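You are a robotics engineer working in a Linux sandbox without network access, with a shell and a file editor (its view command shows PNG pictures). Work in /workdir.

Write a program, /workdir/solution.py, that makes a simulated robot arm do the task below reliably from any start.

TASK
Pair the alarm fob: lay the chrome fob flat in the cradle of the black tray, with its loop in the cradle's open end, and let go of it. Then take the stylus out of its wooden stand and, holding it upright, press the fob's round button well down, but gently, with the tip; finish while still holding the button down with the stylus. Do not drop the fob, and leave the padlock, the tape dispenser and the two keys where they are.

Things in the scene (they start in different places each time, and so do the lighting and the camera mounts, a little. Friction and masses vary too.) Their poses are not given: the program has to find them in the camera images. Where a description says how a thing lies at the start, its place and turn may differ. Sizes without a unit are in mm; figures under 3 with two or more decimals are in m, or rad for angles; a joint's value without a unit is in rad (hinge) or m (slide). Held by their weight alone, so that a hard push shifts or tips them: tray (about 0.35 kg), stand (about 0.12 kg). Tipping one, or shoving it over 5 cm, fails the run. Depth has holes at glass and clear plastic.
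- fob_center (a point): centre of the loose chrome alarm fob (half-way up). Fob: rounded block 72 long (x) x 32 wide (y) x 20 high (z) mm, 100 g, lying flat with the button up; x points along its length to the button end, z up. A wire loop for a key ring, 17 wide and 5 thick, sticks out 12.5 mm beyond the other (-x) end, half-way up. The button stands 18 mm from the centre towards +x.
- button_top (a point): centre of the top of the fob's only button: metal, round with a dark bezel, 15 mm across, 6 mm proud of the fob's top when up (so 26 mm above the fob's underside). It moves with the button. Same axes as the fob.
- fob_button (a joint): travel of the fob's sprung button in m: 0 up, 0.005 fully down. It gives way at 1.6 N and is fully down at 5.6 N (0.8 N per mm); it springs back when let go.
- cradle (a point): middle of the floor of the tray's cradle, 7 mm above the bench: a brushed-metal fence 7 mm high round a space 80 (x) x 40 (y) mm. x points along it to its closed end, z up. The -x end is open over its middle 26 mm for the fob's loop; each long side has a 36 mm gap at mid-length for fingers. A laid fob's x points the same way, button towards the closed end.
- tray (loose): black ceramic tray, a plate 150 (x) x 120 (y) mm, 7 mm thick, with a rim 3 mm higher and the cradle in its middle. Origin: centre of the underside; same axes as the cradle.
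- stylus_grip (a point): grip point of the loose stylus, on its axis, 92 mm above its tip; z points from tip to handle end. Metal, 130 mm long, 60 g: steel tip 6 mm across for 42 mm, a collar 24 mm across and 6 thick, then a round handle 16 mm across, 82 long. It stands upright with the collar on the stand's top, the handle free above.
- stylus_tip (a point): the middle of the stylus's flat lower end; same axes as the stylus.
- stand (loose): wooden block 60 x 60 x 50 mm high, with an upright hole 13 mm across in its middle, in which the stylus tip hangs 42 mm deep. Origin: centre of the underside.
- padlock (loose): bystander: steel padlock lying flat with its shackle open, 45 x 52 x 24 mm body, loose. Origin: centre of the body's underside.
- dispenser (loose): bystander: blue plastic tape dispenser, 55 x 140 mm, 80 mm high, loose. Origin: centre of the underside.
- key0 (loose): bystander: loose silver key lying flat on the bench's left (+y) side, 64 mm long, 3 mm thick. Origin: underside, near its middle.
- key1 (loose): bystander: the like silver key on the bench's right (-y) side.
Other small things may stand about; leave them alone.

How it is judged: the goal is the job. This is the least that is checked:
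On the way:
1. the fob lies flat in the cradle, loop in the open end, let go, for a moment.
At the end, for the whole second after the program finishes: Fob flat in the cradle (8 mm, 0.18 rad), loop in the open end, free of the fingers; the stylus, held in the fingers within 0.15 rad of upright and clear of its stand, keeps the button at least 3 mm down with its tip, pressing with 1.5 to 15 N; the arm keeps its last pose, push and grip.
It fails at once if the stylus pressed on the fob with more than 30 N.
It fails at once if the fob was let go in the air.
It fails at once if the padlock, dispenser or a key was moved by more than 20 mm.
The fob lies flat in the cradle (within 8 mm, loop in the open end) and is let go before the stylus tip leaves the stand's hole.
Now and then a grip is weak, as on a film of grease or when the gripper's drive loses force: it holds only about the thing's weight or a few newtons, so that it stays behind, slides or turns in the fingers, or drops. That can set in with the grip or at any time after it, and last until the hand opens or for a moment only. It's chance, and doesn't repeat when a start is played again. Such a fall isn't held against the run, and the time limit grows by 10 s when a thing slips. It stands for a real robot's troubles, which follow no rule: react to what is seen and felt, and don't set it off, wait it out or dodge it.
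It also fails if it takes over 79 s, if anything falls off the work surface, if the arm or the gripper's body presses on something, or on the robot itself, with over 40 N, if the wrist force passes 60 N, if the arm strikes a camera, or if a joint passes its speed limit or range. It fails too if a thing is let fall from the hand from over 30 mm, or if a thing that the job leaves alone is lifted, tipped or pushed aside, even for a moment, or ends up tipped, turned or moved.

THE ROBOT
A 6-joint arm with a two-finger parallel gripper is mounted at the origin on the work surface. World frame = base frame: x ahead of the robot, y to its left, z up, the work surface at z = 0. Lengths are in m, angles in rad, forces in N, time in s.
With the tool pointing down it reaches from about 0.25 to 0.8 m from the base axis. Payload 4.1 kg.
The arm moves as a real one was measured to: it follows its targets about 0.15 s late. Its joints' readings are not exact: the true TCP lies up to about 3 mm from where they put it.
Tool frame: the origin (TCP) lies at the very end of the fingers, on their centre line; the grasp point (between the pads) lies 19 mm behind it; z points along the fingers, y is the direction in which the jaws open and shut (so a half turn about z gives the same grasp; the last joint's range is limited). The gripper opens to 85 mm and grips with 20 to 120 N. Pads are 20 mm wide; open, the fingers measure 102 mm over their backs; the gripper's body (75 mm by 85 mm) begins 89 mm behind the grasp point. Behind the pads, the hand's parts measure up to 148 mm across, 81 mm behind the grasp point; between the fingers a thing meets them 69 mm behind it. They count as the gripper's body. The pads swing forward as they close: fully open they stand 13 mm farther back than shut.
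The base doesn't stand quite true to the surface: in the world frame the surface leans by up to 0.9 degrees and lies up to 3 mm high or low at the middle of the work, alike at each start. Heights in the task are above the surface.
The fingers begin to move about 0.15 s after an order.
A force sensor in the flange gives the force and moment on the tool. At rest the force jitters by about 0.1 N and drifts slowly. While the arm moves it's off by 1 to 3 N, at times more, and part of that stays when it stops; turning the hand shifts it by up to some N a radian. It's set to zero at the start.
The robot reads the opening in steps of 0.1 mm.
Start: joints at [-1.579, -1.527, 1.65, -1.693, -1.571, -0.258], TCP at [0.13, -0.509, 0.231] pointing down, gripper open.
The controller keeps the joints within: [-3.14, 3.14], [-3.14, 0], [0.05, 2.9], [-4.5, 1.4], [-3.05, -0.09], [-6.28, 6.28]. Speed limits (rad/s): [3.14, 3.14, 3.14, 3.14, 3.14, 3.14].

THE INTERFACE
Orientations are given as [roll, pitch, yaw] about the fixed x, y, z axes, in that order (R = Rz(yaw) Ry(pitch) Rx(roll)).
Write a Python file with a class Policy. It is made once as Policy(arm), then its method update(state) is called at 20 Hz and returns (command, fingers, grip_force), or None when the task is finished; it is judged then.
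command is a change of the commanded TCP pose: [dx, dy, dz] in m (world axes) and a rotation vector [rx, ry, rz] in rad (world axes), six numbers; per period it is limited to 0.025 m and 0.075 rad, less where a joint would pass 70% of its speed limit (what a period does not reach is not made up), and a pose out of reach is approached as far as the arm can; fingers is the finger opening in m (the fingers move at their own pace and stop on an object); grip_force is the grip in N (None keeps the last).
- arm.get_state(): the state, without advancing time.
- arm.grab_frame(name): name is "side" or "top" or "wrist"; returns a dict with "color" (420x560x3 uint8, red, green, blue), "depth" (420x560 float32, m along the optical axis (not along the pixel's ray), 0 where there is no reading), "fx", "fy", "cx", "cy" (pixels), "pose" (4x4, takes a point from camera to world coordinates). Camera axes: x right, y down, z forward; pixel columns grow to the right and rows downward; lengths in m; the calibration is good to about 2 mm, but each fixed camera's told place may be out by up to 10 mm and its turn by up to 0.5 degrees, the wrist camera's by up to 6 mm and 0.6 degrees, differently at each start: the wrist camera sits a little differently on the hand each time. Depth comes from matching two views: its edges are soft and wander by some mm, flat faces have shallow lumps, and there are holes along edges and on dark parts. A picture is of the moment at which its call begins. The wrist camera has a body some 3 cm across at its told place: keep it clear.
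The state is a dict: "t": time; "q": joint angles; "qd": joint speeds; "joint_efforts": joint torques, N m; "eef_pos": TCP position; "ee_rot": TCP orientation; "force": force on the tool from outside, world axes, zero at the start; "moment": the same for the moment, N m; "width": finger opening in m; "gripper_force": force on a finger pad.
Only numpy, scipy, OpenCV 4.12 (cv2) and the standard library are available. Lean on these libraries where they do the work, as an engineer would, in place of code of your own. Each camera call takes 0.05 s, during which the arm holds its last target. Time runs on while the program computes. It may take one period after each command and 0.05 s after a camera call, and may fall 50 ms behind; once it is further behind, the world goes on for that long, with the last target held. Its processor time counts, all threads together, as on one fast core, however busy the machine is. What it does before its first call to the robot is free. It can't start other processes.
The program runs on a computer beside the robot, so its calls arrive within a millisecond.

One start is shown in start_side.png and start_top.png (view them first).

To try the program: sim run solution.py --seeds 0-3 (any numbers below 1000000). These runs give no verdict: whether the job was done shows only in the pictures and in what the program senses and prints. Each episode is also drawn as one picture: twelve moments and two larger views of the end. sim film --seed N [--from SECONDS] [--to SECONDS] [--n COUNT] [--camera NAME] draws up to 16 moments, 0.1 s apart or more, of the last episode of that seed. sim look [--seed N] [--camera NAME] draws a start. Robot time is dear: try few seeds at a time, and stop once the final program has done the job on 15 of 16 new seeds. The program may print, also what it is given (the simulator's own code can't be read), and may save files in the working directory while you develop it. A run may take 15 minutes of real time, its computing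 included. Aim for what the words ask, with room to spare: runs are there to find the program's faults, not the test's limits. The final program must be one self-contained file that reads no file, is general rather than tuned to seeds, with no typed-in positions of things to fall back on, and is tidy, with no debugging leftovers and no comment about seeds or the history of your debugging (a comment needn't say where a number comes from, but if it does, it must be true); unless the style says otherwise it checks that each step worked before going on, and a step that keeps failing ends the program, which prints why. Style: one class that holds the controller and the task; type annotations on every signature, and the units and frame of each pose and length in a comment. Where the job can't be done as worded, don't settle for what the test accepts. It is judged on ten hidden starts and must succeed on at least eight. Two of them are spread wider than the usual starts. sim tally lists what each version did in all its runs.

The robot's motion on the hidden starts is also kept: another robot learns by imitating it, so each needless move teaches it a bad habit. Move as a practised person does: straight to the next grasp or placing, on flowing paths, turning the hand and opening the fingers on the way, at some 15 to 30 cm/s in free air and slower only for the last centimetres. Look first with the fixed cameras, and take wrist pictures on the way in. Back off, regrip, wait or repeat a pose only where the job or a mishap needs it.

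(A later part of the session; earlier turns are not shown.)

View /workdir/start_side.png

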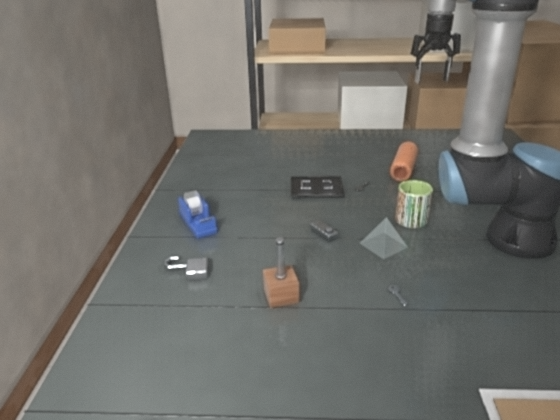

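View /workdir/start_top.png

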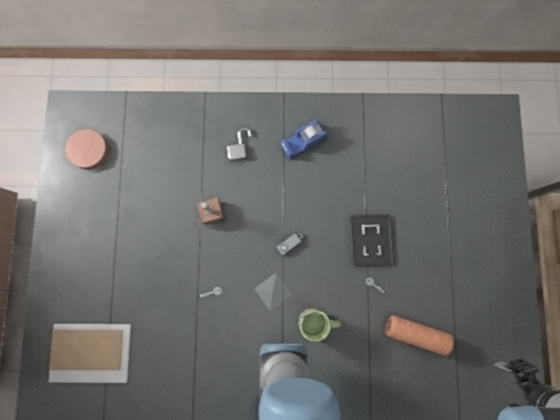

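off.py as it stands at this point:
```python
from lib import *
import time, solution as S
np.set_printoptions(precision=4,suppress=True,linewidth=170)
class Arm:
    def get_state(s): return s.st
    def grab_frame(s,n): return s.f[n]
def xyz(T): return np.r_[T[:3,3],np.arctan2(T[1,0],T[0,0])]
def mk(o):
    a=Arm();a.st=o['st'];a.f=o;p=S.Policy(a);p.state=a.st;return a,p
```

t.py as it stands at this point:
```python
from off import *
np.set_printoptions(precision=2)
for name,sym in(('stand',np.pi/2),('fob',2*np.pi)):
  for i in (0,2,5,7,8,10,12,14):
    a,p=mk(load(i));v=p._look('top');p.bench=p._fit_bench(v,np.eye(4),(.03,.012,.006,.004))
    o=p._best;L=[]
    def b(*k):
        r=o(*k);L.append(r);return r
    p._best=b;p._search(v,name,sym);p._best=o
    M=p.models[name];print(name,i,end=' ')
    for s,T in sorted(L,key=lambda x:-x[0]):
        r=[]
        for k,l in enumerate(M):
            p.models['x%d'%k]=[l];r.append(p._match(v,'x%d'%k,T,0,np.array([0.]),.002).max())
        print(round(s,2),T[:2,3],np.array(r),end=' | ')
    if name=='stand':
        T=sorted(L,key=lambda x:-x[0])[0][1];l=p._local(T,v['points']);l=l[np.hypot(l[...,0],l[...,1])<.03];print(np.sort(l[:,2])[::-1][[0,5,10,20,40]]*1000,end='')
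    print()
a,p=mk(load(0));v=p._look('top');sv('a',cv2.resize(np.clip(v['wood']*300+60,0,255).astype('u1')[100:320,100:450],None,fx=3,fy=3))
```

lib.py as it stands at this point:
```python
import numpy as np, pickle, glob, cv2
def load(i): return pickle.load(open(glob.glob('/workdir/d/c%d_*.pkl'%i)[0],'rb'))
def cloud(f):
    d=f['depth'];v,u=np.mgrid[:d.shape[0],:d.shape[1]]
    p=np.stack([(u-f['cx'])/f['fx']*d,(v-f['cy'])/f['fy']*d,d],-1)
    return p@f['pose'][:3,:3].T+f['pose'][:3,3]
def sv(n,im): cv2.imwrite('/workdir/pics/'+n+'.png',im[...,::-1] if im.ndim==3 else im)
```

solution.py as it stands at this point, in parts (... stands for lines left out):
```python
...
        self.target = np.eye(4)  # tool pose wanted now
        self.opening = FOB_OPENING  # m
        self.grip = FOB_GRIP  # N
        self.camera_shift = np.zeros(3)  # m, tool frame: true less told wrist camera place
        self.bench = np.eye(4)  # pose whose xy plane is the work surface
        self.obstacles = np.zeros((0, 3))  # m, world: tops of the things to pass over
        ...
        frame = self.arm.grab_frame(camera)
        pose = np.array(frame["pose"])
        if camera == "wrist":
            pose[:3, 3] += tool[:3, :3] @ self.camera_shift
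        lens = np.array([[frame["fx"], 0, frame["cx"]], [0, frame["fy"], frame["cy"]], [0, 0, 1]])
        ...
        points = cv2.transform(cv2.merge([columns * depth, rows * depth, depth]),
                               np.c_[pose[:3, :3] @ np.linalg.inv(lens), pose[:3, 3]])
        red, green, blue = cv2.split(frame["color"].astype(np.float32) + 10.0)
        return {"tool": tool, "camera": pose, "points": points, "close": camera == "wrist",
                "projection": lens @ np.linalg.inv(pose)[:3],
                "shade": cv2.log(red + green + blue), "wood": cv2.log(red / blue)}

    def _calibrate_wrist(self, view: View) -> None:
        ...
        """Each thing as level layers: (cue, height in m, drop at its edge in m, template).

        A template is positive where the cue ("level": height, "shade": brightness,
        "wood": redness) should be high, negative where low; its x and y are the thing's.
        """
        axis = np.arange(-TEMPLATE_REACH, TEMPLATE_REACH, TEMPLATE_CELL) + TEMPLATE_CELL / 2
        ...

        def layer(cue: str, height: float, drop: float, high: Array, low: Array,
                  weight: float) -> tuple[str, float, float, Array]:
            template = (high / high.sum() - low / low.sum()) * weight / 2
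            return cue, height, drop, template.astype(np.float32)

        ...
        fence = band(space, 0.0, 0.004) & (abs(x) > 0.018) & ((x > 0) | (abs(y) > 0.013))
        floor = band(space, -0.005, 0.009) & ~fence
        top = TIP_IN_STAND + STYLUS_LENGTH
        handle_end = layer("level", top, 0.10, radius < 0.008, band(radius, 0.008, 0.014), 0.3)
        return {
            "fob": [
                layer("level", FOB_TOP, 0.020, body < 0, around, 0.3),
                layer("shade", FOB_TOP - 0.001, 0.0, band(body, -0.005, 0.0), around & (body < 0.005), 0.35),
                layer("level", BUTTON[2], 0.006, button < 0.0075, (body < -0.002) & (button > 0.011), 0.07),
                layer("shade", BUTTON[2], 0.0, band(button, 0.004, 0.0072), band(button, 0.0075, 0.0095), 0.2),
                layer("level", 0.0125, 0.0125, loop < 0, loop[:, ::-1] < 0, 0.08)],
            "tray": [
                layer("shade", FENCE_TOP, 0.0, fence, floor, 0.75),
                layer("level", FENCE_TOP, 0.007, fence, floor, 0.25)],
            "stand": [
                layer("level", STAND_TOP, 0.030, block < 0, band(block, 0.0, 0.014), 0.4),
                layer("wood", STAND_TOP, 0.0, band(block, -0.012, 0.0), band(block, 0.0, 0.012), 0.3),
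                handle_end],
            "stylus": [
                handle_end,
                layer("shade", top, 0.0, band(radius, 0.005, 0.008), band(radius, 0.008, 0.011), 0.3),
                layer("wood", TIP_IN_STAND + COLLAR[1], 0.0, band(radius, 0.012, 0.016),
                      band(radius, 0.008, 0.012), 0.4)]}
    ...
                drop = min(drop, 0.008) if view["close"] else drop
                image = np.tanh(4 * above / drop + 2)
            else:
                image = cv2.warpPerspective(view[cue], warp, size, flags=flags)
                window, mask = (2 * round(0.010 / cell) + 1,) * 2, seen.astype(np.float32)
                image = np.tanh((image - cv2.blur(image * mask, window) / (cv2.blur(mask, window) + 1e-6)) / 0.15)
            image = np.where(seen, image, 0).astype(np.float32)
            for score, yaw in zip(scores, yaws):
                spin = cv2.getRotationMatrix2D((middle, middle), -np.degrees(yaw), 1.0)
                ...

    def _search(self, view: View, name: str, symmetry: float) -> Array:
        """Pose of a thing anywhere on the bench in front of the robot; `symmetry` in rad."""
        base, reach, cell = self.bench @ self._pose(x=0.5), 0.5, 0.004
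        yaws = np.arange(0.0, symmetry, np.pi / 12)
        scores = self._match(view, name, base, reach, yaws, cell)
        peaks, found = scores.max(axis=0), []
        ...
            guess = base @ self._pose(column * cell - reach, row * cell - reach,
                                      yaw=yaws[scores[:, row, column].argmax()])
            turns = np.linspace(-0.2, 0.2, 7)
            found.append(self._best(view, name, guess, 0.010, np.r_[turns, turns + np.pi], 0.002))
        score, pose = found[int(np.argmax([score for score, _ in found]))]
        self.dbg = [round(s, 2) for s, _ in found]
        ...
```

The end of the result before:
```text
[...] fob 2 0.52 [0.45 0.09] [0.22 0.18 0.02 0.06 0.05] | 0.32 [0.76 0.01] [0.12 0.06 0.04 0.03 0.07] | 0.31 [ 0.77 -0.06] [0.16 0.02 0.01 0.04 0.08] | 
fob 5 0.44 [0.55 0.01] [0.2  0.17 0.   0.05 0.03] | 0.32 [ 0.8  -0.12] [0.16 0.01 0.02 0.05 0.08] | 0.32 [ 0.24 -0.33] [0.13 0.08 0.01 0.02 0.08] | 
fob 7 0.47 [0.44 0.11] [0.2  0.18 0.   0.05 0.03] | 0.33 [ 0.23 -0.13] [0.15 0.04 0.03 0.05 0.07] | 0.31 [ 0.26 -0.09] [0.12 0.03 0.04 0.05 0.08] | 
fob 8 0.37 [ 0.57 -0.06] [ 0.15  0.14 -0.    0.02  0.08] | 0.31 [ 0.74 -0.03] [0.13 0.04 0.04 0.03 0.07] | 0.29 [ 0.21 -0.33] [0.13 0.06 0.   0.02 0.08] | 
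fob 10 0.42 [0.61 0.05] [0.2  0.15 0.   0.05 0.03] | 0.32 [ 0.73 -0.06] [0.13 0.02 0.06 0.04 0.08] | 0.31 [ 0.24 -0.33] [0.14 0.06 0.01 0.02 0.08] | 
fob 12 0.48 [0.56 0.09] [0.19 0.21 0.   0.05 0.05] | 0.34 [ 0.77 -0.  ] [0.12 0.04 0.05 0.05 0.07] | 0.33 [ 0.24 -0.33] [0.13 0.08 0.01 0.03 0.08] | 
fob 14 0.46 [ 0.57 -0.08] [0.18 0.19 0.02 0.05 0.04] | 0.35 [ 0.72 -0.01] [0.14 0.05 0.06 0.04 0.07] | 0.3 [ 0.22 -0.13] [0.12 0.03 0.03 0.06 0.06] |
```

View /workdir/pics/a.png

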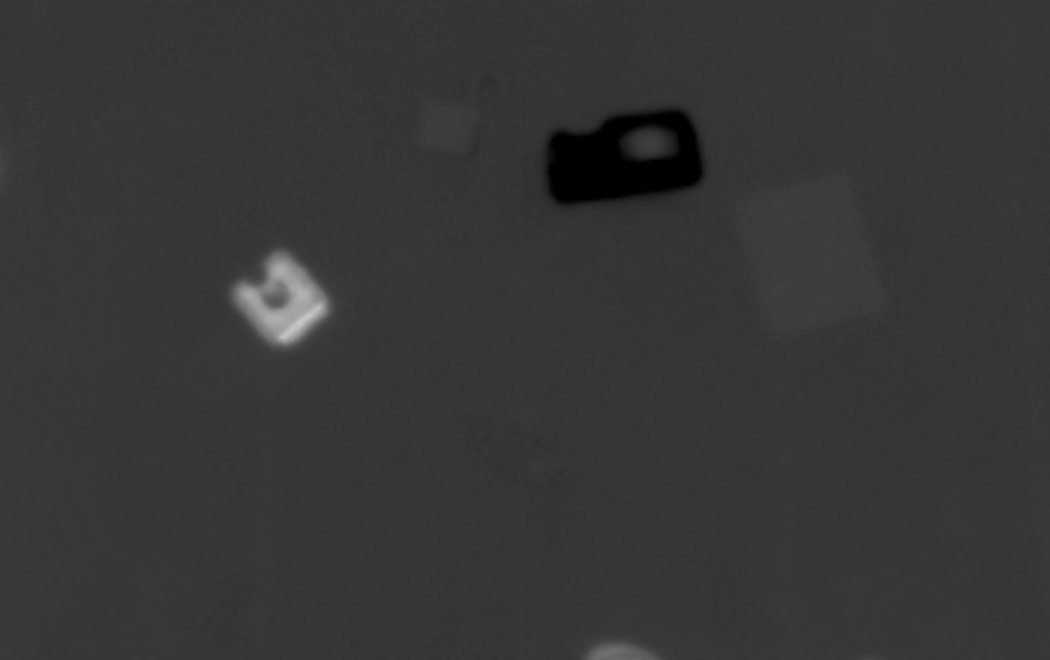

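```bash
cd /workdir; python3 - <<'E'
s=open('solution.py').read()
s=s.replace('''        return {"tool": tool''','''        warmth = cv2.log(red / blue)
        tint = (abs(warmth - np.median(warmth[::8, ::8])) / 0.2 - 0.5).clip(0.0, 1.0)
        return {"tool": tool''')
s=s.replace('"wood": cv2.log(red / blue)}','"tint": tint}')
s=s.replace('''            else:
                image = cv2.warpPerspective(view[cue], warp, size, flags=flags)
''','''            else:
                image = cv2.warpPerspective(view[cue], warp, size, flags=flags)
            if cue == "shade":  # only the contrast with the surroundings counts
''')
s=s.replace('"wood": redness','"tint": colourfulness')
s=s.replace("template = (high / high.sum() - low / low.sum()) * weight / 2","template = (high / max(high.sum(), 1) - low / low.sum()) * weight / (1 if cue == \"tint\" else 2)")
s=s.replace('''        handle_end = layer("level", top, 0.10, radius < 0.008, band(radius, 0.008, 0.014), 0.3)
''','')
s=s.replace('''0.014), 0.4),
                layer("wood", STAND_TOP, 0.0, band(block, -0.012, 0.0), band(block, 0.0, 0.012), 0.3),
                handle_end],''','''0.014), 0.35),
                layer("tint", STAND_TOP, 0.0, band(block, -0.012, 0.0), band(block, 0.0, 0.012), 0.25),
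                layer("level", top, 0.12, radius < 0.008, band(radius, 0.020, 0.030), 0.4)],''')
s=s.replace('''                handle_end,
''','''                layer("level", top, 0.03, radius < 0.008, band(radius, 0.008, 0.014), 0.3),
''').replace('layer("wood"','layer("tint"')
s=s.replace('''loop[:, ::-1] < 0, 0.08)],''','''loop[:, ::-1] < 0, 0.08),
                layer("tint", FOB_TOP, 0.0, np.zeros_like(around), body < 0, 0.3)],''')
s=s.replace('''            found.append(self._best(view, name, guess, 0.010, np.r_[turns, turns + np.pi], 0.002))''','''            found.append(self._best(view, name, guess, 0.008, np.r_[turns, turns + np.pi], 0.0015))''')
s=s.replace("0.5, 0.004\n","0.5, 0.005\n")
open('solution.py','w').write(s)
E
cat > t.py <<'E'
from off import *
for i in range(16):
    a,p=mk(load(i));o=p._search
    def s(*k):
        r=o(*k);print(k[1],p.dbg,xyz(r).round(2),end=' ');return r
    p._search=s;t=time.process_time();p._survey();print(len(p.obstacles),round(time.process_time()-t,2))
E
OMP_NUM_THREADS=1 python3 t.py 2>&1
cat > dev.py <<'E'
import sys,os,pickle,glob,numpy as np
sys.path.insert(0,'/workdir')
ns={'__name__':'sol'};exec(compile(open('/workdir/solution.py').read(),'solution.py','exec'),ns)
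def xyz(T): return np.round(np.r_[T[:3,3]*1000,np.degrees(np.arctan2(T[1,0],T[0,0]))],1).tolist()
class Rec:
    def __init__(s,arm,p): s.arm=arm;s.fr=[];s.p=p
    def get_state(s): s.st=s.arm.get_state();return s.st
    def grab_frame(s,n):
        f=s.arm.grab_frame(n);p=s.p
        s.fr.append(dict(f,st=s.st,name=n,vars={k:np.copy(getattr(p,k)) for k in('held','fob','tray','stand','stylus','bench','camera_shift')}));return f
class Policy(ns['Policy']):
    def __init__(s,arm):
        super().__init__(Rec(arm,s));s.log=[];s.ev=[]
    def _find(s,v,n,*a,**k):
        r=super()._find(v,n,*a,**k);s.ev.append('%.2f %s %.2f %s'%(s.state['t'],n,r[0],xyz(r[1])));return r
    def dump(s):
        k=len(glob.glob('/workdir/d/r*'));pickle.dump((s.arm.fr,s.log,s.ev),open('/workdir/d/r%d.pkl'%k,'wb'));print('rec',k)
    def update(s,st):
        try: r=super().update(st)
        except Exception: s.dump();raise
        s.log.append((st,s.commanded.copy(),s.opening,s.held.copy()))
        if r is None: s.dump()
        return r
E
sim run dev.py --seeds 0
```

```text
tray [0.38, 0.23, 0.19] [ 0.66 -0.28  0.    0.2 ] stand [0.66, 0.4, 0.35] [ 0.61  0.23 -0.   -2.42] fob [0.58, 0.27, 0.23] [ 0.46  0.01  0.   -2.09] 1392 0.53
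tray [0.41, 0.2, 0.24] [ 0.64 -0.26 -0.01 -0.07] stand [0.67, 0.37, 0.33] [ 0.59  0.17 -0.01  0.2 ] fob [0.51, 0.26, 0.25] [ 0.56  0.06 -0.01 -0.59] 1537 0.47
tray [0.39, 0.22, 0.21] [ 0.63 -0.23  0.01 -0.46] stand [0.66, 0.38, 0.36] [ 0.53  0.26  0.01 -2.29] fob [0.53, 0.28, 0.22] [0.45 0.09 0.01 0.07] 1439 0.42
tray [0.38, 0.24, 0.2] [ 0.49 -0.23  0.01 -0.33] stand [0.65, 0.38, 0.34] [ 0.59  0.32 -0.    1.31] fob [0.47, 0.24, 0.22] [ 0.48  0.05  0.   -0.13] 1629 0.52
tray [0.36, 0.22, 0.18] [ 0.5  -0.31 -0.   -0.33] stand [0.65, 0.39, 0.34] [ 0.49  0.23 -0.01  3.07] fob [0.54, 0.25, 0.28] [ 0.45  0.05 -0.01  0.91] 1346 0.51
tray [0.38, 0.22, 0.22] [ 0.53  0.24 -0.01 -0.46] stand [0.78, 0.37, 0.34] [ 0.46 -0.25 -0.    1.31] fob [0.37, 0.31, 0.29] [ 0.55  0.02 -0.01  1.37] 1658 0.54
tray [0.22, 0.38, 0.18] [ 0.54  0.33 -0.   -0.2 ] stand [0.72, 0.37, 0.34] [ 0.47 -0.33  0.01  0.52] fob [0.53, 0.25, 0.26] [ 0.56  0.07 -0.    2.36] 1567 0.44
tray [0.42, 0.23, 0.22] [ 0.67 -0.21  0.    0.33] stand [0.68, 0.43, 0.38] [0.44 0.27 0.   2.94] fob [0.49, 0.25, 0.24] [ 0.44  0.11  0.   -0.26] 1455 0.46
tray [0.4, 0.22, 0.19] [ 0.58  0.18  0.   -0.13] stand [0.61, 0.4, 0.34] [ 0.53 -0.19  0.01 -1.9 ] fob [0.45, 0.25, 0.21] [ 0.58 -0.07  0.01 -0.4 ] 1582 0.46
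tray [0.38, 0.21, 0.2] [ 0.49  0.38 -0.01  0.46] stand [0.69, 0.39, 0.34] [ 0.48 -0.32  0.   -2.29] fob [0.53, 0.27, 0.19] [ 0.49  0.02 -0.    2.36] 1446 0.53
tray [0.39, 0.22, 0.21] [ 0.47 -0.22 -0.    0.33] stand [0.62, 0.37, 0.33] [ 0.58  0.19 -0.01  1.31] fob [0.43, 0.25, 0.22] [ 0.61  0.05 -0.01 -1.64] 1518 0.58
tray [0.42, 0.18, 0.21] [ 0.64  0.27 -0.   -0.33] stand [0.71, 0.39, 0.36] [ 0.48 -0.34  0.01 -3.07] fob [0.52, 0.25, 0.23] [0.43 0.1  0.   0.52] 1335 0.49
tray [0.24, 0.19, 0.19] [ 0.84  0.13 -0.    3.01] stand [0.67, 0.38, 0.34] [ 0.64  0.17  0.   -1.97] fob [0.49, 0.28, 0.25] [0.55 0.09 0.   0.07] 1495 0.5
tray [0.4, 0.21, 0.2] [ 0.66 -0.15  0.01 -0.52] stand [0.73, 0.37, 0.35] [ 0.53  0.19  0.   -2.68] fob [0.44, 0.26, 0.28] [ 0.55  0.01  0.01 -2.09] 1443 0.52
tray [0.43, 0.21, 0.21] [ 0.51  0.29 -0.    0.2 ] stand [0.64, 0.39, 0.33] [ 0.48 -0.15  0.    1.18] fob [0.48, 0.29, 0.24] [ 0.56 -0.08  0.   -1.38] 1560 0.48
tray [0.25, 0.23, 0.2] [0.52 0.02 0.   3.14] stand [0.62, 0.37, 0.32] [ 0.44 -0.14  0.01  0.52] fob [0.53, 0.28, 0.22] [0.49 0.01 0.   1.57] 1591 0.51
seed 0: ran (17.55 s, 0.25 s of it while the program computed)
  peaks (forces smoothed over 0.04 s; joint_speed as a share of its limit): {'wrist_N': 11.9, 'joint_speed': 0.48}
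  printed:
    Done: the fob is in its cradle and the stylus holds its button down.
    rec 0
seed 0 drawn, picture: /workdir/pics/film_20_0.png
1 run
```

View /workdir/pics/film_20_0.png

```bash
cd /workdir; cat > show.py <<'E'
import sys
from lib import *
np.set_printoptions(precision=1,suppress=True,linewidth=170)
fr,log,ev=pickle.load(open('d/r%s.pkl'%sys.argv[1],'rb'))
print('\n'.join(ev))
a=[float(x) for x in sys.argv[2:]]
for s,c,o,h in log:
    if any(a[i]<=s['t']<=a[i+1] for i in range(0,len(a),2)): print('%.2f'%s['t'],s['eef_pos']*1000,'cmdz %.2f z %.2f'%(c[2,3]*1000,s['eef_pos'][2]*1000),s['force'],'w %.1f g %.1f'%(s['width']*1000,s['gripper_force']))
ims=[cv2.putText(f['color'].copy(),'%.2f'%f['st']['t'],(5,25),0,.8,(255,255,0),2) for f in fr[2:]][-16:]
while len(ims)%4: ims.append(ims[0]*0)
sv('a',cv2.resize(np.vstack([np.hstack(ims[r:r+4]) for r in range(0,len(ims),4)]),None,fx=.85,fy=.85,interpolation=cv2.INTER_AREA))
E
python3 show.py 0 3.5 8.2 10.5 18
```

View /workdir/pics/a.png

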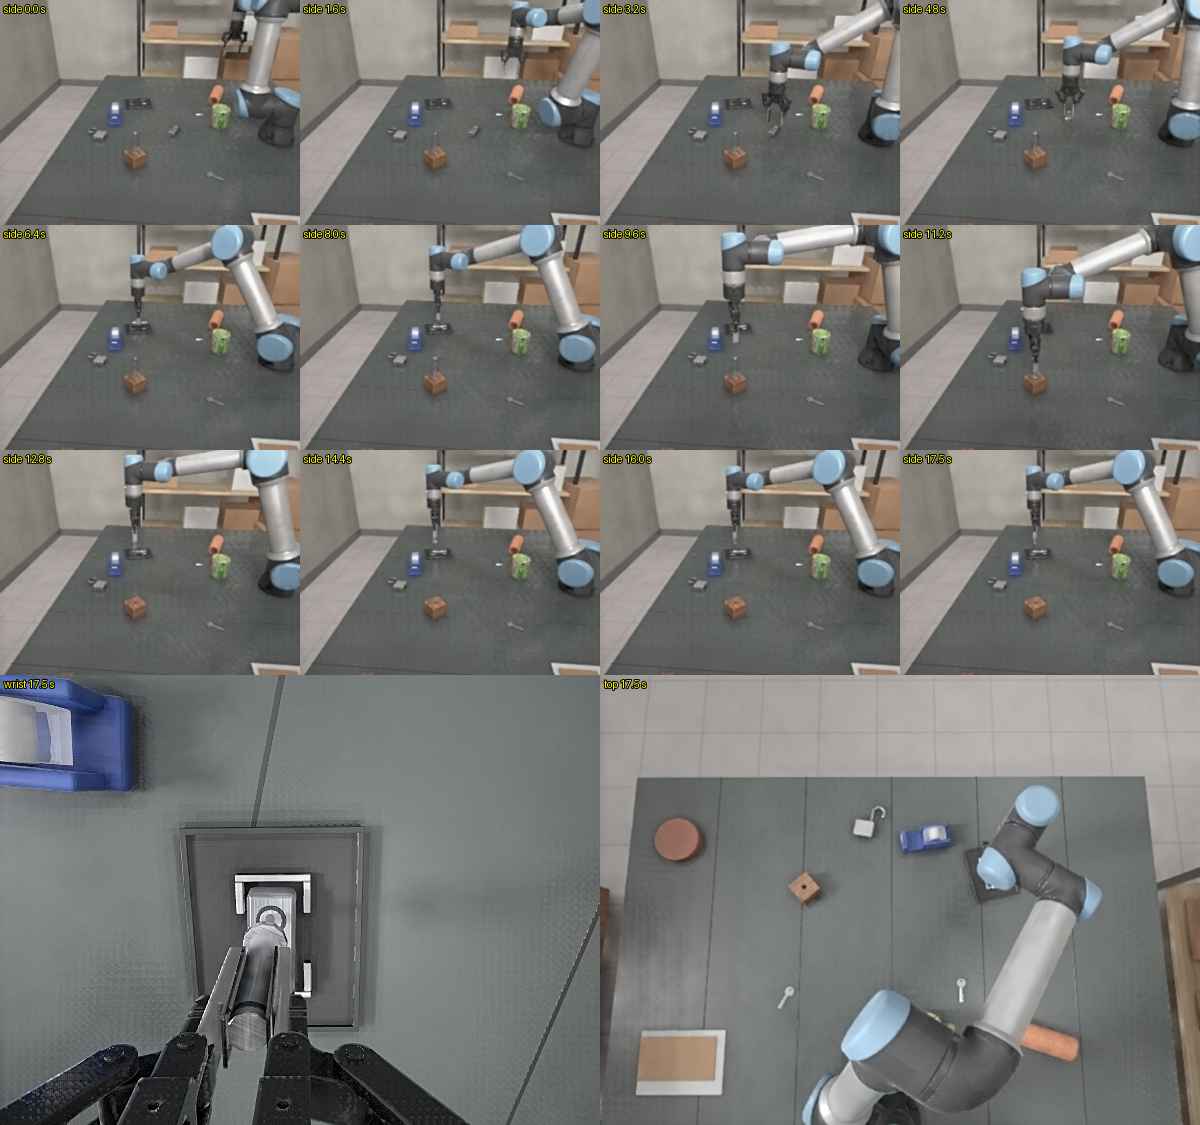

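```text
2.70 fob 0.72 [456.3, 3.6, 2.8, -116.3]
3.00 fob 0.71 [456.2, 3.6, 2.6, -116.3]
5.80 fob 0.51 [604.1, -200.0, 67.0, -18.0]
5.80 tray 0.69 [659.1, -277.6, 3.1, 14.6]
6.05 fob 0.52 [628.0, -233.4, 66.2, -1.8]
6.05 tray 0.70 [658.4, -277.7, 3.3, 13.2]
6.20 fob 0.51 [643.3, -254.9, 60.8, 8.0]
6.20 tray 0.54 [658.4, -277.7, 3.4, 13.2]
7.65 fob 0.72 [658.4, -277.0, 10.4, 13.2]
9.45 stylus 0.62 [606.0, 236.6, 0.4, -138.8]
9.70 stylus 0.61 [606.9, 237.4, 0.1, -138.8]
13.25 fob 0.71 [658.1, -275.8, 10.5, 13.2]
13.55 fob 0.59 [658.1, -276.0, 10.7, 10.3]
3.50 [456.1   3.8  14.5] cmdz 7.64 z 14.50 [ 4.1 -1.8 -0.3] w 58.0 g 0.0
3.55 [456.1   3.8  12.1] cmdz 6.94 z 12.14 [ 4.  -2.5 -0.4] w 58.0 g 0.0
3.60 [456.1   3.8  10.4] cmdz 6.45 z 10.37 [ 3.5 -2.2 -0.6] w 58.0 g 0.0
3.65 [456.1   3.8   9. ] cmdz 6.45 z 8.99 [ 3.7 -2.3 -0.3] w 58.0 g 0.0
3.70 [456.1   3.8   8. ] cmdz 6.45 z 7.97 [ 3.8 -2.3 -0.1] w 58.0 g 0.0
3.75 [456.1   3.8   7.3] cmdz 6.45 z 7.28 [ 4.  -2.2 -0.5] w 58.0 g 0.0
3.80 [456.1   3.8   6.9] cmdz 6.45 z 6.88 [ 4.  -2.4 -0.1] w 58.0 g 0.0
3.85 [456.1   3.8   6.7] cmdz 6.45 z 6.66 [ 3.9 -2.4 -0. ] w 52.0 g 0.0
3.90 [456.1   3.8   6.6] cmdz 6.45 z 6.56 [ 4.  -2.7 -0.2] w 44.5 g 0.0
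3.95 [456.1   3.8   6.5] cmdz 6.45 z 6.50 [ 3.9 -2.3 -0. ] w 37.1 g 0.0
4.00 [456.2   3.7   6.6] cmdz 6.45 z 6.59 [-2.  -0.9 23.9] w 30.0 g 30.5
4.05 [456.6   3.6   7. ] cmdz 6.45 z 6.96 [ 2.9 -2.   9. ] w 28.7 g 49.7
4.10 [456.6   3.6   7. ] cmdz 7.87 z 6.95 [ 2.7 -2.   9.4] w 28.7 g 49.7
4.15 [456.6   3.6   7. ] cmdz 10.45 z 6.97 [ 2.8 -1.6  8.6] w 28.7 g 49.7
4.20 [456.4   3.7   7.1] cmdz 15.48 z 7.07 [ 4.2 -2.1 -0.9] w 28.7 g 49.5
4.25 [456.    3.8   7.7] cmdz 22.45 z 7.69 [ 4.1 -2.3 -1.7] w 28.7 g 49.5
4.30 [455.8   3.8   9.6] cmdz 31.25 z 9.62 [ 4.2 -2.4 -2.4] w 28.7 g 49.5
4.35 [455.8   3.8  13.2] cmdz 39.09 z 13.21 [ 3.8 -2.9 -3.3] w 28.7 g 49.5
4.40 [455.9   3.7  18.5] cmdz 45.90 z 18.53 [ 2.9 -1.6 -2.5] w 28.7 g 49.5
4.45 [456.5   3.   25.2] cmdz 51.17 z 25.17 [ 3.6 -0.9 -2.7] w 28.7 g 49.5
4.50 [458.1   1.   32.3] cmdz 55.05 z 32.28 [ 2.9 -0.9 -2. ] w 28.7 g 49.5
4.55 [461.   -2.6  39.1] cmdz 57.95 z 39.11 [ 3.4  0.3 -1.9] w 28.7 g 49.5
4.60 [464.9  -7.7  45.1] cmdz 60.19 z 45.10 [ 3.1 -0.1 -1.1] w 28.7 g 49.5
4.65 [469.5 -14.   50. ] cmdz 61.90 z 50.01 [ 3.1 -0.5 -1.5] w 28.7 g 49.5
4.70 [474.7 -21.   54. ] cmdz 63.24 z 53.98 [ 1.7 -1.3 -0.6] w 28.7 g 49.5
4.75 [480.1 -28.5  57.1] cmdz 64.27 z 57.10 [ 1.3 -1.4 -0.3] w 28.7 g 49.5
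4.80 [485.8 -36.3  59.5] cmdz 65.03 z 59.51 [ 1.2 -0.5 -1.7] w 28.7 g 49.5
4.85 [491.5 -44.2  61.4] cmdz 65.58 z 61.39 [ 1.3 -0.9 -1.8] w 28.7 g 49.5
4.90 [497.4 -52.3  62.8] cmdz 66.02 z 62.84 [ 1.2 -0.5 -0.9] w 28.7 g 49.5
4.95 [503.3 -60.4  63.9] cmdz 66.44 z 63.95 [ 0.9  0.4 -1.2] w 28.7 g 49.5
5.00 [509.2 -68.5  64.8] cmdz 66.87 z 64.80 [ 0.5 -0.2 -1.2] w 28.7 g 49.6
5.05 [515.2 -76.7  65.4] cmdz 67.30 z 65.45 [-0.8  0.1 -1.7] w 28.7 g 49.6
5.10 [521.1 -84.9  66. ] cmdz 67.72 z 66.00 [-2.2  0.7 -2.4] w 28.7 g 49.6
5.15 [527.1 -93.1  66.5] cmdz 68.15 z 66.49 [-3.5  0.  -2.4] w 28.7 g 49.6
5.20 [ 533.1 -101.3   66.9] cmdz 68.57 z 66.94 [-1.8 -0.5 -2.4] w 28.7 g 49.6
5.25 [ 539.1 -109.5   67.4] cmdz 69.00 z 67.37 [-2.5 -1.5 -0.8] w 28.7 g 49.6
5.30 [ 545.  -117.7   67.8] cmdz 69.43 z 67.80 [-1.9  0.1 -2. ] w 28.7 g 49.6
5.35 [ 551.  -125.9   68.2] cmdz 69.85 z 68.25 [-2.9  0.5 -0.2] w 28.7 g 49.6
5.40 [ 557.  -134.1   68.7] cmdz 70.28 z 68.67 [-4.5  1.  -2.7] w 28.7 g 49.6
5.45 [ 563.  -142.3   69.1] cmdz 70.70 z 69.09 [-4.5  0.2 -0.9] w 28.7 g 49.6
5.50 [ 569.  -150.5   69.5] cmdz 71.13 z 69.53 [-5.4 -0.7 -1.3] w 28.7 g 49.6
5.55 [ 575.  -158.7   69.9] cmdz 71.56 z 69.95 [-4.9  0.3  0.3] w 28.7 g 49.6
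5.60 [ 580.9 -166.9   70.4] cmdz 71.95 z 70.37 [-5.5 -0.2 -0.7] w 28.7 g 49.6
5.65 [ 586.9 -175.1   70.8] cmdz 72.23 z 70.79 [-6.3 -0.7 -0.5] w 28.7 g 49.6
5.70 [ 592.9 -183.3   71.2] cmdz 72.27 z 71.20 [-5.9 -1.2 -0.6] w 28.7 g 49.6
5.75 [ 598.9 -191.5   71.6] cmdz 72.05 z 71.62 [-6.  -2.  -0.7] w 28.7 g 49.6
5.80 [ 604.9 -199.7   71.9] cmdz 71.86 z 71.91 [-6.2 -1.8 -0.8] w 28.7 g 49.6
5.90 [ 615.7 -214.7   72. ] cmdz 70.75 z 72.03 [-6.8 -4.4 -0.3] w 28.7 g 49.6
5.95 [ 619.5 -220.1   71.9] cmdz 69.09 z 71.90 [-6.4 -2.1 -0.6] w 28.7 g 49.6
6.00 [ 623.8 -226.    71.7] cmdz 65.96 z 71.65 [-6.7 -1.5 -0.3] w 28.7 g 49.6
6.05 [ 628.7 -232.8   71.1] cmdz 57.79 z 71.08 [-8.  -2.7 -0.5] w 28.7 g 49.6
6.15 [ 638.9 -247.3   68.2] cmdz 44.35 z 68.18 [-8.6 -3.8 -0.4] w 28.7 g 49.6
6.20 [ 643.9 -254.2   65.8] cmdz 38.59 z 65.76 [-8.6 -3.3  1. ] w 28.7 g 49.6
6.30 [ 653.9 -268.7   53.9] cmdz 29.93 z 53.90 [-8.3 -7.  -1.7] w 28.7 g 49.6
6.35 [ 656.3 -272.6   48.1] cmdz 26.75 z 48.13 [-7.8 -6.  -0.2] w 28.7 g 49.6
6.40 [ 657.8 -274.8   42.3] cmdz 24.16 z 42.34 [-7.9 -5.7 -0.9] w 28.7 g 49.6
6.45 [ 658.4 -275.8   36.4] cmdz 22.02 z 36.37 [-8.  -5.1 -1.6] w 28.7 g 49.6
6.50 [ 658.7 -276.3   31.5] cmdz 20.28 z 31.48 [-8.6 -5.4 -1.5] w 28.7 g 49.6
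6.55 [ 658.8 -276.6   27.6] cmdz 18.93 z 27.61 [-8.6 -5.7 -1.4] w 28.7 g 49.5
6.60 [ 658.9 -276.8   24.6] cmdz 17.98 z 24.64 [-8.1 -5.6 -1. ] w 28.7 g 49.5
6.65 [ 659.  -276.9   22.3] cmdz 17.28 z 22.34 [-7.7 -5.3 -1.2] w 28.7 g 49.5
6.70 [ 659.  -276.9   20.6] cmdz 16.78 z 20.55 [-7.4 -5.  -0.8] w 28.7 g 49.5
6.75 [ 659.  -276.9   19.2] cmdz 16.28 z 19.19 [-7.9 -5.  -0.6] w 28.7 g 49.5
6.80 [ 659.  -276.9   18.1] cmdz 15.78 z 18.14 [-8.4 -5.1 -0.8] w 28.7 g 49.5
6.85 [ 659.  -276.9   17.4] cmdz 15.28 z 17.37 [-7.7 -5.1 -0.7] w 28.7 g 49.5
6.90 [ 659.1 -277.    16.7] cmdz 14.78 z 16.72 [-8.4 -5.2 -0.1] w 28.7 g 49.5
6.95 [ 659.1 -276.9   16.2] cmdz 14.28 z 16.16 [-8.3 -5.  -0.4] w 28.7 g 49.5
7.00 [ 659.1 -276.9   15.6] cmdz 13.78 z 15.62 [-8.2 -4.8 -0.7] w 28.7 g 49.5
7.05 [ 659.2 -277.1   15.4] cmdz 15.37 z 15.37 [-9.2 -4.6  6.2] w 28.7 g 50.1
7.10 [ 659.4 -277.2   15.3] cmdz 15.37 z 15.27 [-9.6 -3.8  8.9] w 28.7 g 50.4
7.15 [ 659.5 -277.2   15.3] cmdz 15.37 z 15.32 [-8.8 -4.6  5.3] w 28.7 g 50.1
7.20 [ 659.4 -277.2   15.4] cmdz 15.37 z 15.41 [-7.7 -5.   2.2] w 28.7 g 49.8
7.25 [ 659.2 -277.    15.3] cmdz 15.37 z 15.25 [-8.2 -5.  -0.2] w 34.6 g 0.0
7.30 [ 659.2 -277.    15.3] cmdz 16.79 z 15.25 [-7.9 -5.   0.2] w 42.1 g 0.0
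7.35 [ 659.2 -277.    15.3] cmdz 19.37 z 15.32 [-7.7 -4.8  0.4] w 47.7 g 0.0
7.40 [ 659.1 -277.    15.6] cmdz 24.40 z 15.59 [-7.9 -5.2  0. ] w 47.9 g 0.0
7.45 [ 659.1 -277.    16.5] cmdz 31.37 z 16.48 [-7.8 -5.1 -0.6] w 47.9 g 0.0
7.50 [ 659.  -276.9   18.5] cmdz 40.38 z 18.46 [-7.8 -5.1 -0.7] w 47.9 g 0.0
7.55 [ 658.9 -276.9   22. ] cmdz 50.97 z 22.03 [-7.6 -4.8 -1.3] w 47.9 g 0.0
7.60 [ 659.  -276.9   27.4] cmdz 60.15 z 27.42 [-7.9 -5.  -1.7] w 47.9 g 0.0
7.65 [ 659.  -276.9   34.6] cmdz 68.46 z 34.64 [-8.5 -5.8 -1.2] w 47.9 g 0.0
7.75 [ 659.3 -276.1   50.7] cmdz 83.08 z 50.70 [-8.3 -5.5  0.9] w 47.9 g 0.0
7.80 [ 659.1 -274.5   56.8] cmdz 89.18 z 56.76 [-7.4 -6.7 -0.9] w 47.9 g 0.0
7.85 [ 658.2 -269.    64.1] cmdz 93.99 z 64.07 [-7.4 -7.8 -1.2] w 47.9 g 0.0
7.90 [ 657.5 -259.3   72.9] cmdz 98.12 z 72.95 [-7.9 -5.3  0.9] w 47.9 g 0.0
7.95 [ 656.7 -247.8   81.1] cmdz 101.76 z 81.15 [-8.3 -5.4  1.2] w 47.9 g 0.0
8.00 [ 655.7 -235.5   87.8] cmdz 104.98 z 87.81 [-8.7 -5.8  0.5] w 47.9 g 0.0
8.05 [ 654.6 -223.    93.2] cmdz 107.89 z 93.21 [-8.2 -5.  -0.5] w 47.9 g 0.0
8.10 [ 653.3 -210.2   97.7] cmdz 110.74 z 97.70 [-7.7 -5.4  0.7] w 47.9 g 0.0
8.15 [ 652.1 -197.3  101.5] cmdz 113.58 z 101.54 [-8.9 -6.3  0. ] w 47.9 g 0.0
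8.20 [ 650.9 -184.2  104.9] cmdz 116.42 z 104.93 [-8.8 -5.1  0.4] w 47.9 g 0.0
10.50 [608.  237.8  85. ] cmdz 81.05 z 85.00 [-7.9 -5.1  0.5] w 47.9 g 0.0
10.55 [608.  237.8  83.6] cmdz 81.05 z 83.62 [-7.9 -5.1  0.4] w 47.9 g 0.0
10.60 [608.  237.8  82.6] cmdz 81.05 z 82.60 [-7.6 -5.2  0.7] w 47.9 g 0.0
10.65 [608.  237.8  81.9] cmdz 81.05 z 81.89 [-7.7 -5.3  0.6] w 47.9 g 0.0
10.70 [608.  237.8  81.5] cmdz 81.05 z 81.47 [-7.5 -5.2  0.5] w 47.9 g 0.0
10.75 [608.  237.9  81.3] cmdz 81.05 z 81.26 [-8.2 -5.1  0.5] w 42.1 g 0.0
10.80 [608.  237.9  81.2] cmdz 81.05 z 81.15 [-8.  -5.2  0.4] w 34.6 g 0.0
10.85 [608.  237.9  81.1] cmdz 81.05 z 81.11 [-8.  -5.1  0.5] w 27.1 g 0.0
10.90 [608.  237.9  81.1] cmdz 81.05 z 81.06 [-7.9 -5.   0.8] w 19.7 g 0.0
10.95 [608.1 237.9  81.2] cmdz 81.05 z 81.24 [-8.2 -5.   3. ] w 13.6 g 70.5
11.00 [608.2 237.9  81.3] cmdz 82.47 z 81.31 [-7.7 -4.7  2.5] w 13.6 g 69.8
11.05 [608.2 237.9  81.3] cmdz 85.05 z 81.31 [-7.8 -4.7  2.4] w 13.6 g 69.8
11.10 [608.  237.9  81.4] cmdz 90.08 z 81.44 [-7.9 -5.6 -0.8] w 13.6 g 69.7
11.15 [607.9 237.8  82.2] cmdz 97.05 z 82.19 [-8.2 -5.1 -1.5] w 13.6 g 69.7
11.20 [607.8 237.8  84.1] cmdz 106.06 z 84.14 [-8.4 -4.7 -2. ] w 13.6 g 69.7
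11.25 [607.8 237.8  87.7] cmdz 117.05 z 87.69 [-8.1 -5.  -1.8] w 13.6 g 69.7
11.30 [607.8 237.8  93.1] cmdz 129.22 z 93.06 [-8.5 -5.6 -1.6] w 13.6 g 69.7
11.40 [608.2 237.9 107.6] cmdz 147.89 z 107.55 [-7.8 -5.6 -0.5] w 13.6 g 69.7
11.45 [608.1 237.8 114.2] cmdz 154.71 z 114.18 [-8.1 -5.4 -3.5] w 13.6 g 69.7
11.50 [607.9 237.3 123.5] cmdz 160.49 z 123.46 [-8.3 -4.7 -4.2] w 13.6 g 69.7
11.55 [608.5 235.7 134.8] cmdz 165.03 z 134.78 [-8.3 -3.9 -0.4] w 13.6 g 69.7
11.60 [609.2 232.  144.8] cmdz 168.13 z 144.80 [-8.8 -3.7  0.3] w 13.6 g 69.7
11.65 [610.1 225.7 152.7] cmdz 170.10 z 152.73 [-7.7 -3.7  0.9] w 13.6 g 69.7
11.70 [611.3 216.9 158.9] cmdz 171.26 z 158.87 [-8.5 -4.4  0.2] w 13.6 g 69.7
11.75 [612.8 206.2 163.5] cmdz 171.87 z 163.45 [-7.9 -5.3  0.1] w 13.6 g 69.7
11.80 [614.4 194.2 166.7] cmdz 172.02 z 166.71 [-8.2 -4.3  0.2] w 13.6 g 69.7
11.85 [616.1 181.6 168.9] cmdz 171.92 z 168.93 [-8.6 -5.3  0.4] w 13.6 g 69.7
11.90 [617.9 168.6 170.3] cmdz 171.77 z 170.34 [-7.4 -5.2 -0.5] w 13.6 g 69.7
11.95 [619.7 155.4 171.1] cmdz 171.63 z 171.06 [-6.5 -5.4 -1. ] w 13.6 g 69.7
12.00 [621.5 142.2 171.5] cmdz 171.48 z 171.48 [-7.7 -5.5 -1.2] w 13.6 g 69.7
12.05 [623.3 128.9 171.6] cmdz 171.33 z 171.65 [-8.1 -4.4 -1.5] w 13.6 g 69.7
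12.10 [625.1 115.5 171.6] cmdz 171.18 z 171.59 [-8.1 -4.9 -1.3] w 13.6 g 69.7
12.15 [626.9 102.2 171.5] cmdz 171.04 z 171.50 [-6.9 -5.  -0.9] w 13.6 g 69.7
12.20 [628.7  88.8 171.4] cmdz 170.89 z 171.39 [-7.9 -5.4  0.5] w 13.6 g 69.7
12.25 [630.5  75.4 171.3] cmdz 170.74 z 171.27 [-8.  -3.6 -0.7] w 13.6 g 69.7
12.30 [632.4  62.1 171.1] cmdz 170.59 z 171.11 [-8.4 -4.4 -1.1] w 13.6 g 69.7
12.35 [634.2  48.7 171. ] cmdz 170.45 z 170.97 [-7.4 -4.1 -1. ] w 13.6 g 69.7
12.40 [636.   35.3 170.8] cmdz 170.30 z 170.83 [-9.  -4.2 -1.5] w 13.6 g 69.7
12.45 [637.8  22.  170.7] cmdz 170.15 z 170.68 [-9.5 -4.6  0.3] w 13.6 g 69.7
12.50 [639.6   8.6 170.5] cmdz 170.00 z 170.54 [-8.2 -3.7 -0.8] w 13.6 g 69.7
12.55 [641.5  -4.8 170.4] cmdz 169.85 z 170.38 [-8.2 -3.8  0.2] w 13.6 g 69.7
12.60 [643.3 -18.1 170.2] cmdz 169.71 z 170.25 [-7.6 -3.8 -0. ] w 13.6 g 69.7
12.65 [645.1 -31.5 170.1] cmdz 169.56 z 170.11 [-7.8 -4.5 -0.2] w 13.6 g 69.7
12.70 [646.9 -44.9 169.9] cmdz 169.41 z 169.88 [-8.2 -5.8 -0.7] w 13.6 g 69.7
12.75 [648.7 -58.2 169.8] cmdz 169.26 z 169.78 [-9.2 -5.2  0.3] w 13.6 g 69.7
12.80 [650.6 -71.6 169.7] cmdz 169.12 z 169.66 [-8.6 -4.3 -0.5] w 13.6 g 69.7
12.85 [652.4 -85.  169.5] cmdz 168.97 z 169.53 [-8.8 -4.7 -0.4] w 13.6 g 69.7
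12.90 [654.2 -98.4 169.4] cmdz 168.82 z 169.39 [-8.3 -4.7 -1.1] w 13.6 g 69.7
12.95 [ 656.  -111.7  169.2] cmdz 168.67 z 169.24 [-8.2 -5.5 -0. ] w 13.6 g 69.7
13.00 [ 657.9 -125.1  169.1] cmdz 168.49 z 169.10 [-7.7 -5.5 -0.4] w 13.6 g 69.7
13.05 [ 659.7 -138.5  168.9] cmdz 168.06 z 168.94 [-7.9 -5.2 -0.3] w 13.6 g 69.7
13.10 [ 661.5 -151.9  168.8] cmdz 167.19 z 168.80 [-7.7 -3.9 -1.2] w 13.6 g 69.7
13.15 [ 663.4 -165.2  168.6] cmdz 165.78 z 168.62 [-7.2 -5.1 -0.7] w 13.6 g 69.7
13.20 [ 665.2 -178.6  168.3] cmdz 163.59 z 168.25 [-8.3 -4.7  0.1] w 13.6 g 69.7
13.25 [ 667.  -191.9  167.6] cmdz 160.38 z 167.59 [-8.  -4.5 -0.5] w 13.6 g 69.7
13.35 [ 670.1 -216.3  165.2] cmdz 150.59 z 165.17 [-7.2 -6.3 -0.4] w 13.6 g 69.7
13.40 [ 671.3 -225.3  163.7] cmdz 144.50 z 163.73 [-8.4 -3.5 -0.1] w 13.6 g 69.7
13.45 [ 673.1 -236.2  161. ] cmdz 138.34 z 160.95 [-8.1 -3.   2.3] w 13.6 g 69.7
13.50 [ 674.7 -248.   155.9] cmdz 132.84 z 155.85 [-8.1 -5.8 -0.2] w 13.6 g 69.7
13.55 [ 675.6 -257.4  149.8] cmdz 128.44 z 149.78 [-8.1 -6.1 -0.4] w 13.6 g 69.7
13.65 [ 676.5 -267.1  138.7] cmdz 121.76 z 138.71 [-8.5 -5.7 -1.6] w 13.6 g 69.7
13.70 [ 676.8 -269.   134.9] cmdz 119.30 z 134.91 [-7.9 -5.5 -0.3] w 13.6 g 69.7
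13.75 [ 677.1 -270.2  130.9] cmdz 117.29 z 130.94 [-8.  -5.   0.4] w 13.6 g 69.7
13.80 [ 677.2 -270.9  126.6] cmdz 115.66 z 126.60 [-8.4 -5.9  0. ] w 13.6 g 69.7
13.85 [ 677.2 -271.2  122.9] cmdz 114.48 z 122.85 [-8.4 -5.  -0.2] w 13.6 g 69.7
13.90 [ 677.2 -271.5  119.9] cmdz 113.54 z 119.94 [-8.6 -5.2 -0.3] w 13.6 g 69.7
13.95 [ 677.3 -271.7  117.8] cmdz 113.08 z 117.76 [-8.9 -5.1 -0.2] w 13.6 g 69.7
14.00 [ 677.3 -271.8  116.1] cmdz 112.58 z 116.06 [-7.9 -4.7 -0. ] w 13.6 g 69.7
14.05 [ 677.3 -271.8  114.8] cmdz 112.08 z 114.77 [-8.3 -4.7 -0.5] w 13.6 g 69.7
14.10 [ 677.4 -271.9  113.8] cmdz 111.58 z 113.84 [-8.3 -4.9  0.2] w 13.6 g 69.7
14.15 [ 677.4 -271.9  113.1] cmdz 111.08 z 113.12 [-8.2 -4.6 -0.2] w 13.6 g 69.7
14.20 [ 677.4 -271.9  112.5] cmdz 110.58 z 112.54 [-7.9 -5.  -0.2] w 13.6 g 69.7
14.25 [ 677.4 -271.9  112. ] cmdz 110.08 z 111.98 [-8.1 -5.1  0. ] w 13.6 g 69.7
14.30 [ 677.4 -271.9  111.5] cmdz 109.58 z 111.47 [-8.  -4.9 -0.1] w 13.6 g 69.7
14.35 [ 677.4 -271.9  110.9] cmdz 109.08 z 110.94 [-8.  -5.2 -0.1] w 13.6 g 69.7
14.40 [ 677.4 -271.9  110.4] cmdz 108.58 z 110.44 [-7.9 -5.4  0.6] w 13.6 g 69.7
14.45 [ 677.5 -272.   110.1] cmdz 108.08 z 110.05 [-8.4 -5.1  1.6] w 13.6 g 69.8
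14.50 [ 677.5 -272.   109.6] cmdz 107.58 z 109.62 [-8.3 -4.7  2.1] w 13.6 g 69.9
14.55 [ 677.5 -272.   109.2] cmdz 107.08 z 109.18 [-8.5 -5.   2.3] w 13.6 g 69.9
14.60 [ 677.5 -272.   108.7] cmdz 106.58 z 108.70 [-8.4 -4.7  2.6] w 13.6 g 70.0
14.65 [ 677.5 -272.   108.2] cmdz 106.08 z 108.25 [-8.6 -5.   2.8] w 13.6 g 70.1
14.70 [ 677.5 -272.   107.8] cmdz 105.63 z 107.78 [-8.4 -4.9  3.2] w 13.6 g 70.1
14.75 [ 677.5 -272.   107.3] cmdz 105.24 z 107.33 [-8.8 -4.9  3.5] w 13.6 g 70.2
14.80 [ 677.5 -272.   106.9] cmdz 104.93 z 106.87 [-8.7 -4.8  3.9] w 13.6 g 70.3
14.85 [ 677.6 -272.   106.5] cmdz 104.68 z 106.47 [-8.8 -4.9  4.3] w 13.6 g 70.3
14.90 [ 677.6 -272.   106.1] cmdz 104.49 z 106.08 [-8.9 -4.9  4.5] w 13.6 g 70.4
14.95 [ 677.6 -272.   105.7] cmdz 104.32 z 105.73 [-8.9 -4.6  4.6] w 13.6 g 70.4
15.00 [ 677.6 -272.   105.5] cmdz 104.20 z 105.46 [-9.  -4.6  4.9] w 13.6 g 70.4
15.05 [ 677.6 -272.   105.3] cmdz 104.10 z 105.25 [-8.8 -4.9  5.5] w 13.6 g 70.4
15.10 [ 677.6 -272.   105.1] cmdz 104.00 z 105.12 [-8.9 -4.2  7.1] w 13.6 g 70.6
15.15 [ 677.7 -272.1  105.1] cmdz 103.90 z 105.08 [-9.7 -4.3  7.7] w 13.6 g 70.7
15.20 [ 677.7 -272.1  105. ] cmdz 103.90 z 105.04 [-9.7 -4.5  8.5] w 13.6 g 70.8
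15.25 [ 677.7 -272.1  105. ] cmdz 103.90 z 105.01 [-9.6 -4.   9.3] w 13.6 g 70.9
15.30 [ 677.7 -272.1  105. ] cmdz 103.90 z 104.98 [-9.5 -4.2  9.4] w 13.6 g 70.9
15.35 [ 677.7 -272.1  105. ] cmdz 103.90 z 104.97 [-9.7 -4.3  9.9] w 13.6 g 70.9
15.40 [ 677.7 -272.1  105. ] cmdz 103.90 z 104.98 [-9.8 -4.1  9.7] w 13.6 g 70.9
15.45 [ 677.8 -272.1  105. ] cmdz 103.90 z 104.97 [-9.3 -4.4  9.6] w 13.6 g 70.9
15.50 [ 677.8 -272.1  105. ] cmdz 103.90 z 104.96 [-9.3 -4.6  9.4] w 13.6 g 70.9
15.55 [ 677.8 -272.1  105. ] cmdz 103.90 z 104.96 [-9.5 -4.6  9.4] w 13.6 g 70.9
15.60 [ 677.8 -272.1  105. ] cmdz 103.90 z 104.98 [-9.6 -4.8  9.7] w 13.6 g 70.9
15.65 [ 677.8 -272.1  105. ] cmdz 103.90 z 104.96 [-9.4 -4.6  9.5] w 13.6 g 70.9
15.70 [ 677.8 -272.1  105. ] cmdz 103.90 z 104.98 [-9.7 -4.4  9.6] w 13.6 g 70.9
15.75 [ 677.8 -272.1  105. ] cmdz 103.90 z 104.97 [-9.4 -4.5  9.3] w 13.6 g 70.9
15.80 [ 677.8 -272.1  105. ] cmdz 103.90 z 104.97 [-9.6 -4.4  9.5] w 13.6 g 70.9
15.85 [ 677.8 -272.1  105. ] cmdz 103.90 z 104.96 [-9.5 -4.3  9.7] w 13.6 g 70.9
15.90 [ 677.8 -272.1  105. ] cmdz 103.90 z 104.98 [-9.4 -4.5  9.5] w 13.6 g 70.9
15.95 [ 677.8 -272.1  104.9] cmdz 103.90 z 104.95 [-9.4 -4.3  9.6] w 13.6 g 70.9
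16.00 [ 677.8 -272.1  105. ] cmdz 103.90 z 104.97 [-9.3 -4.4  9.6] w 13.6 g 70.9
16.05 [ 677.8 -272.1  105. ] cmdz 103.90 z 104.96 [-9.7 -4.4  9.5] w 13.6 g 70.9
16.10 [ 677.8 -272.1  105. ] cmdz 103.90 z 104.97 [-9.2 -4.3  9.8] w 13.6 g 70.9
16.15 [ 677.8 -272.1  105. ] cmdz 103.90 z 104.96 [-9.5 -4.5  9.5] w 13.6 g 70.9
16.20 [ 677.8 -272.1  105. ] cmdz 103.90 z 104.97 [-9.5 -4.5  9.5] w 13.6 g 70.9
```

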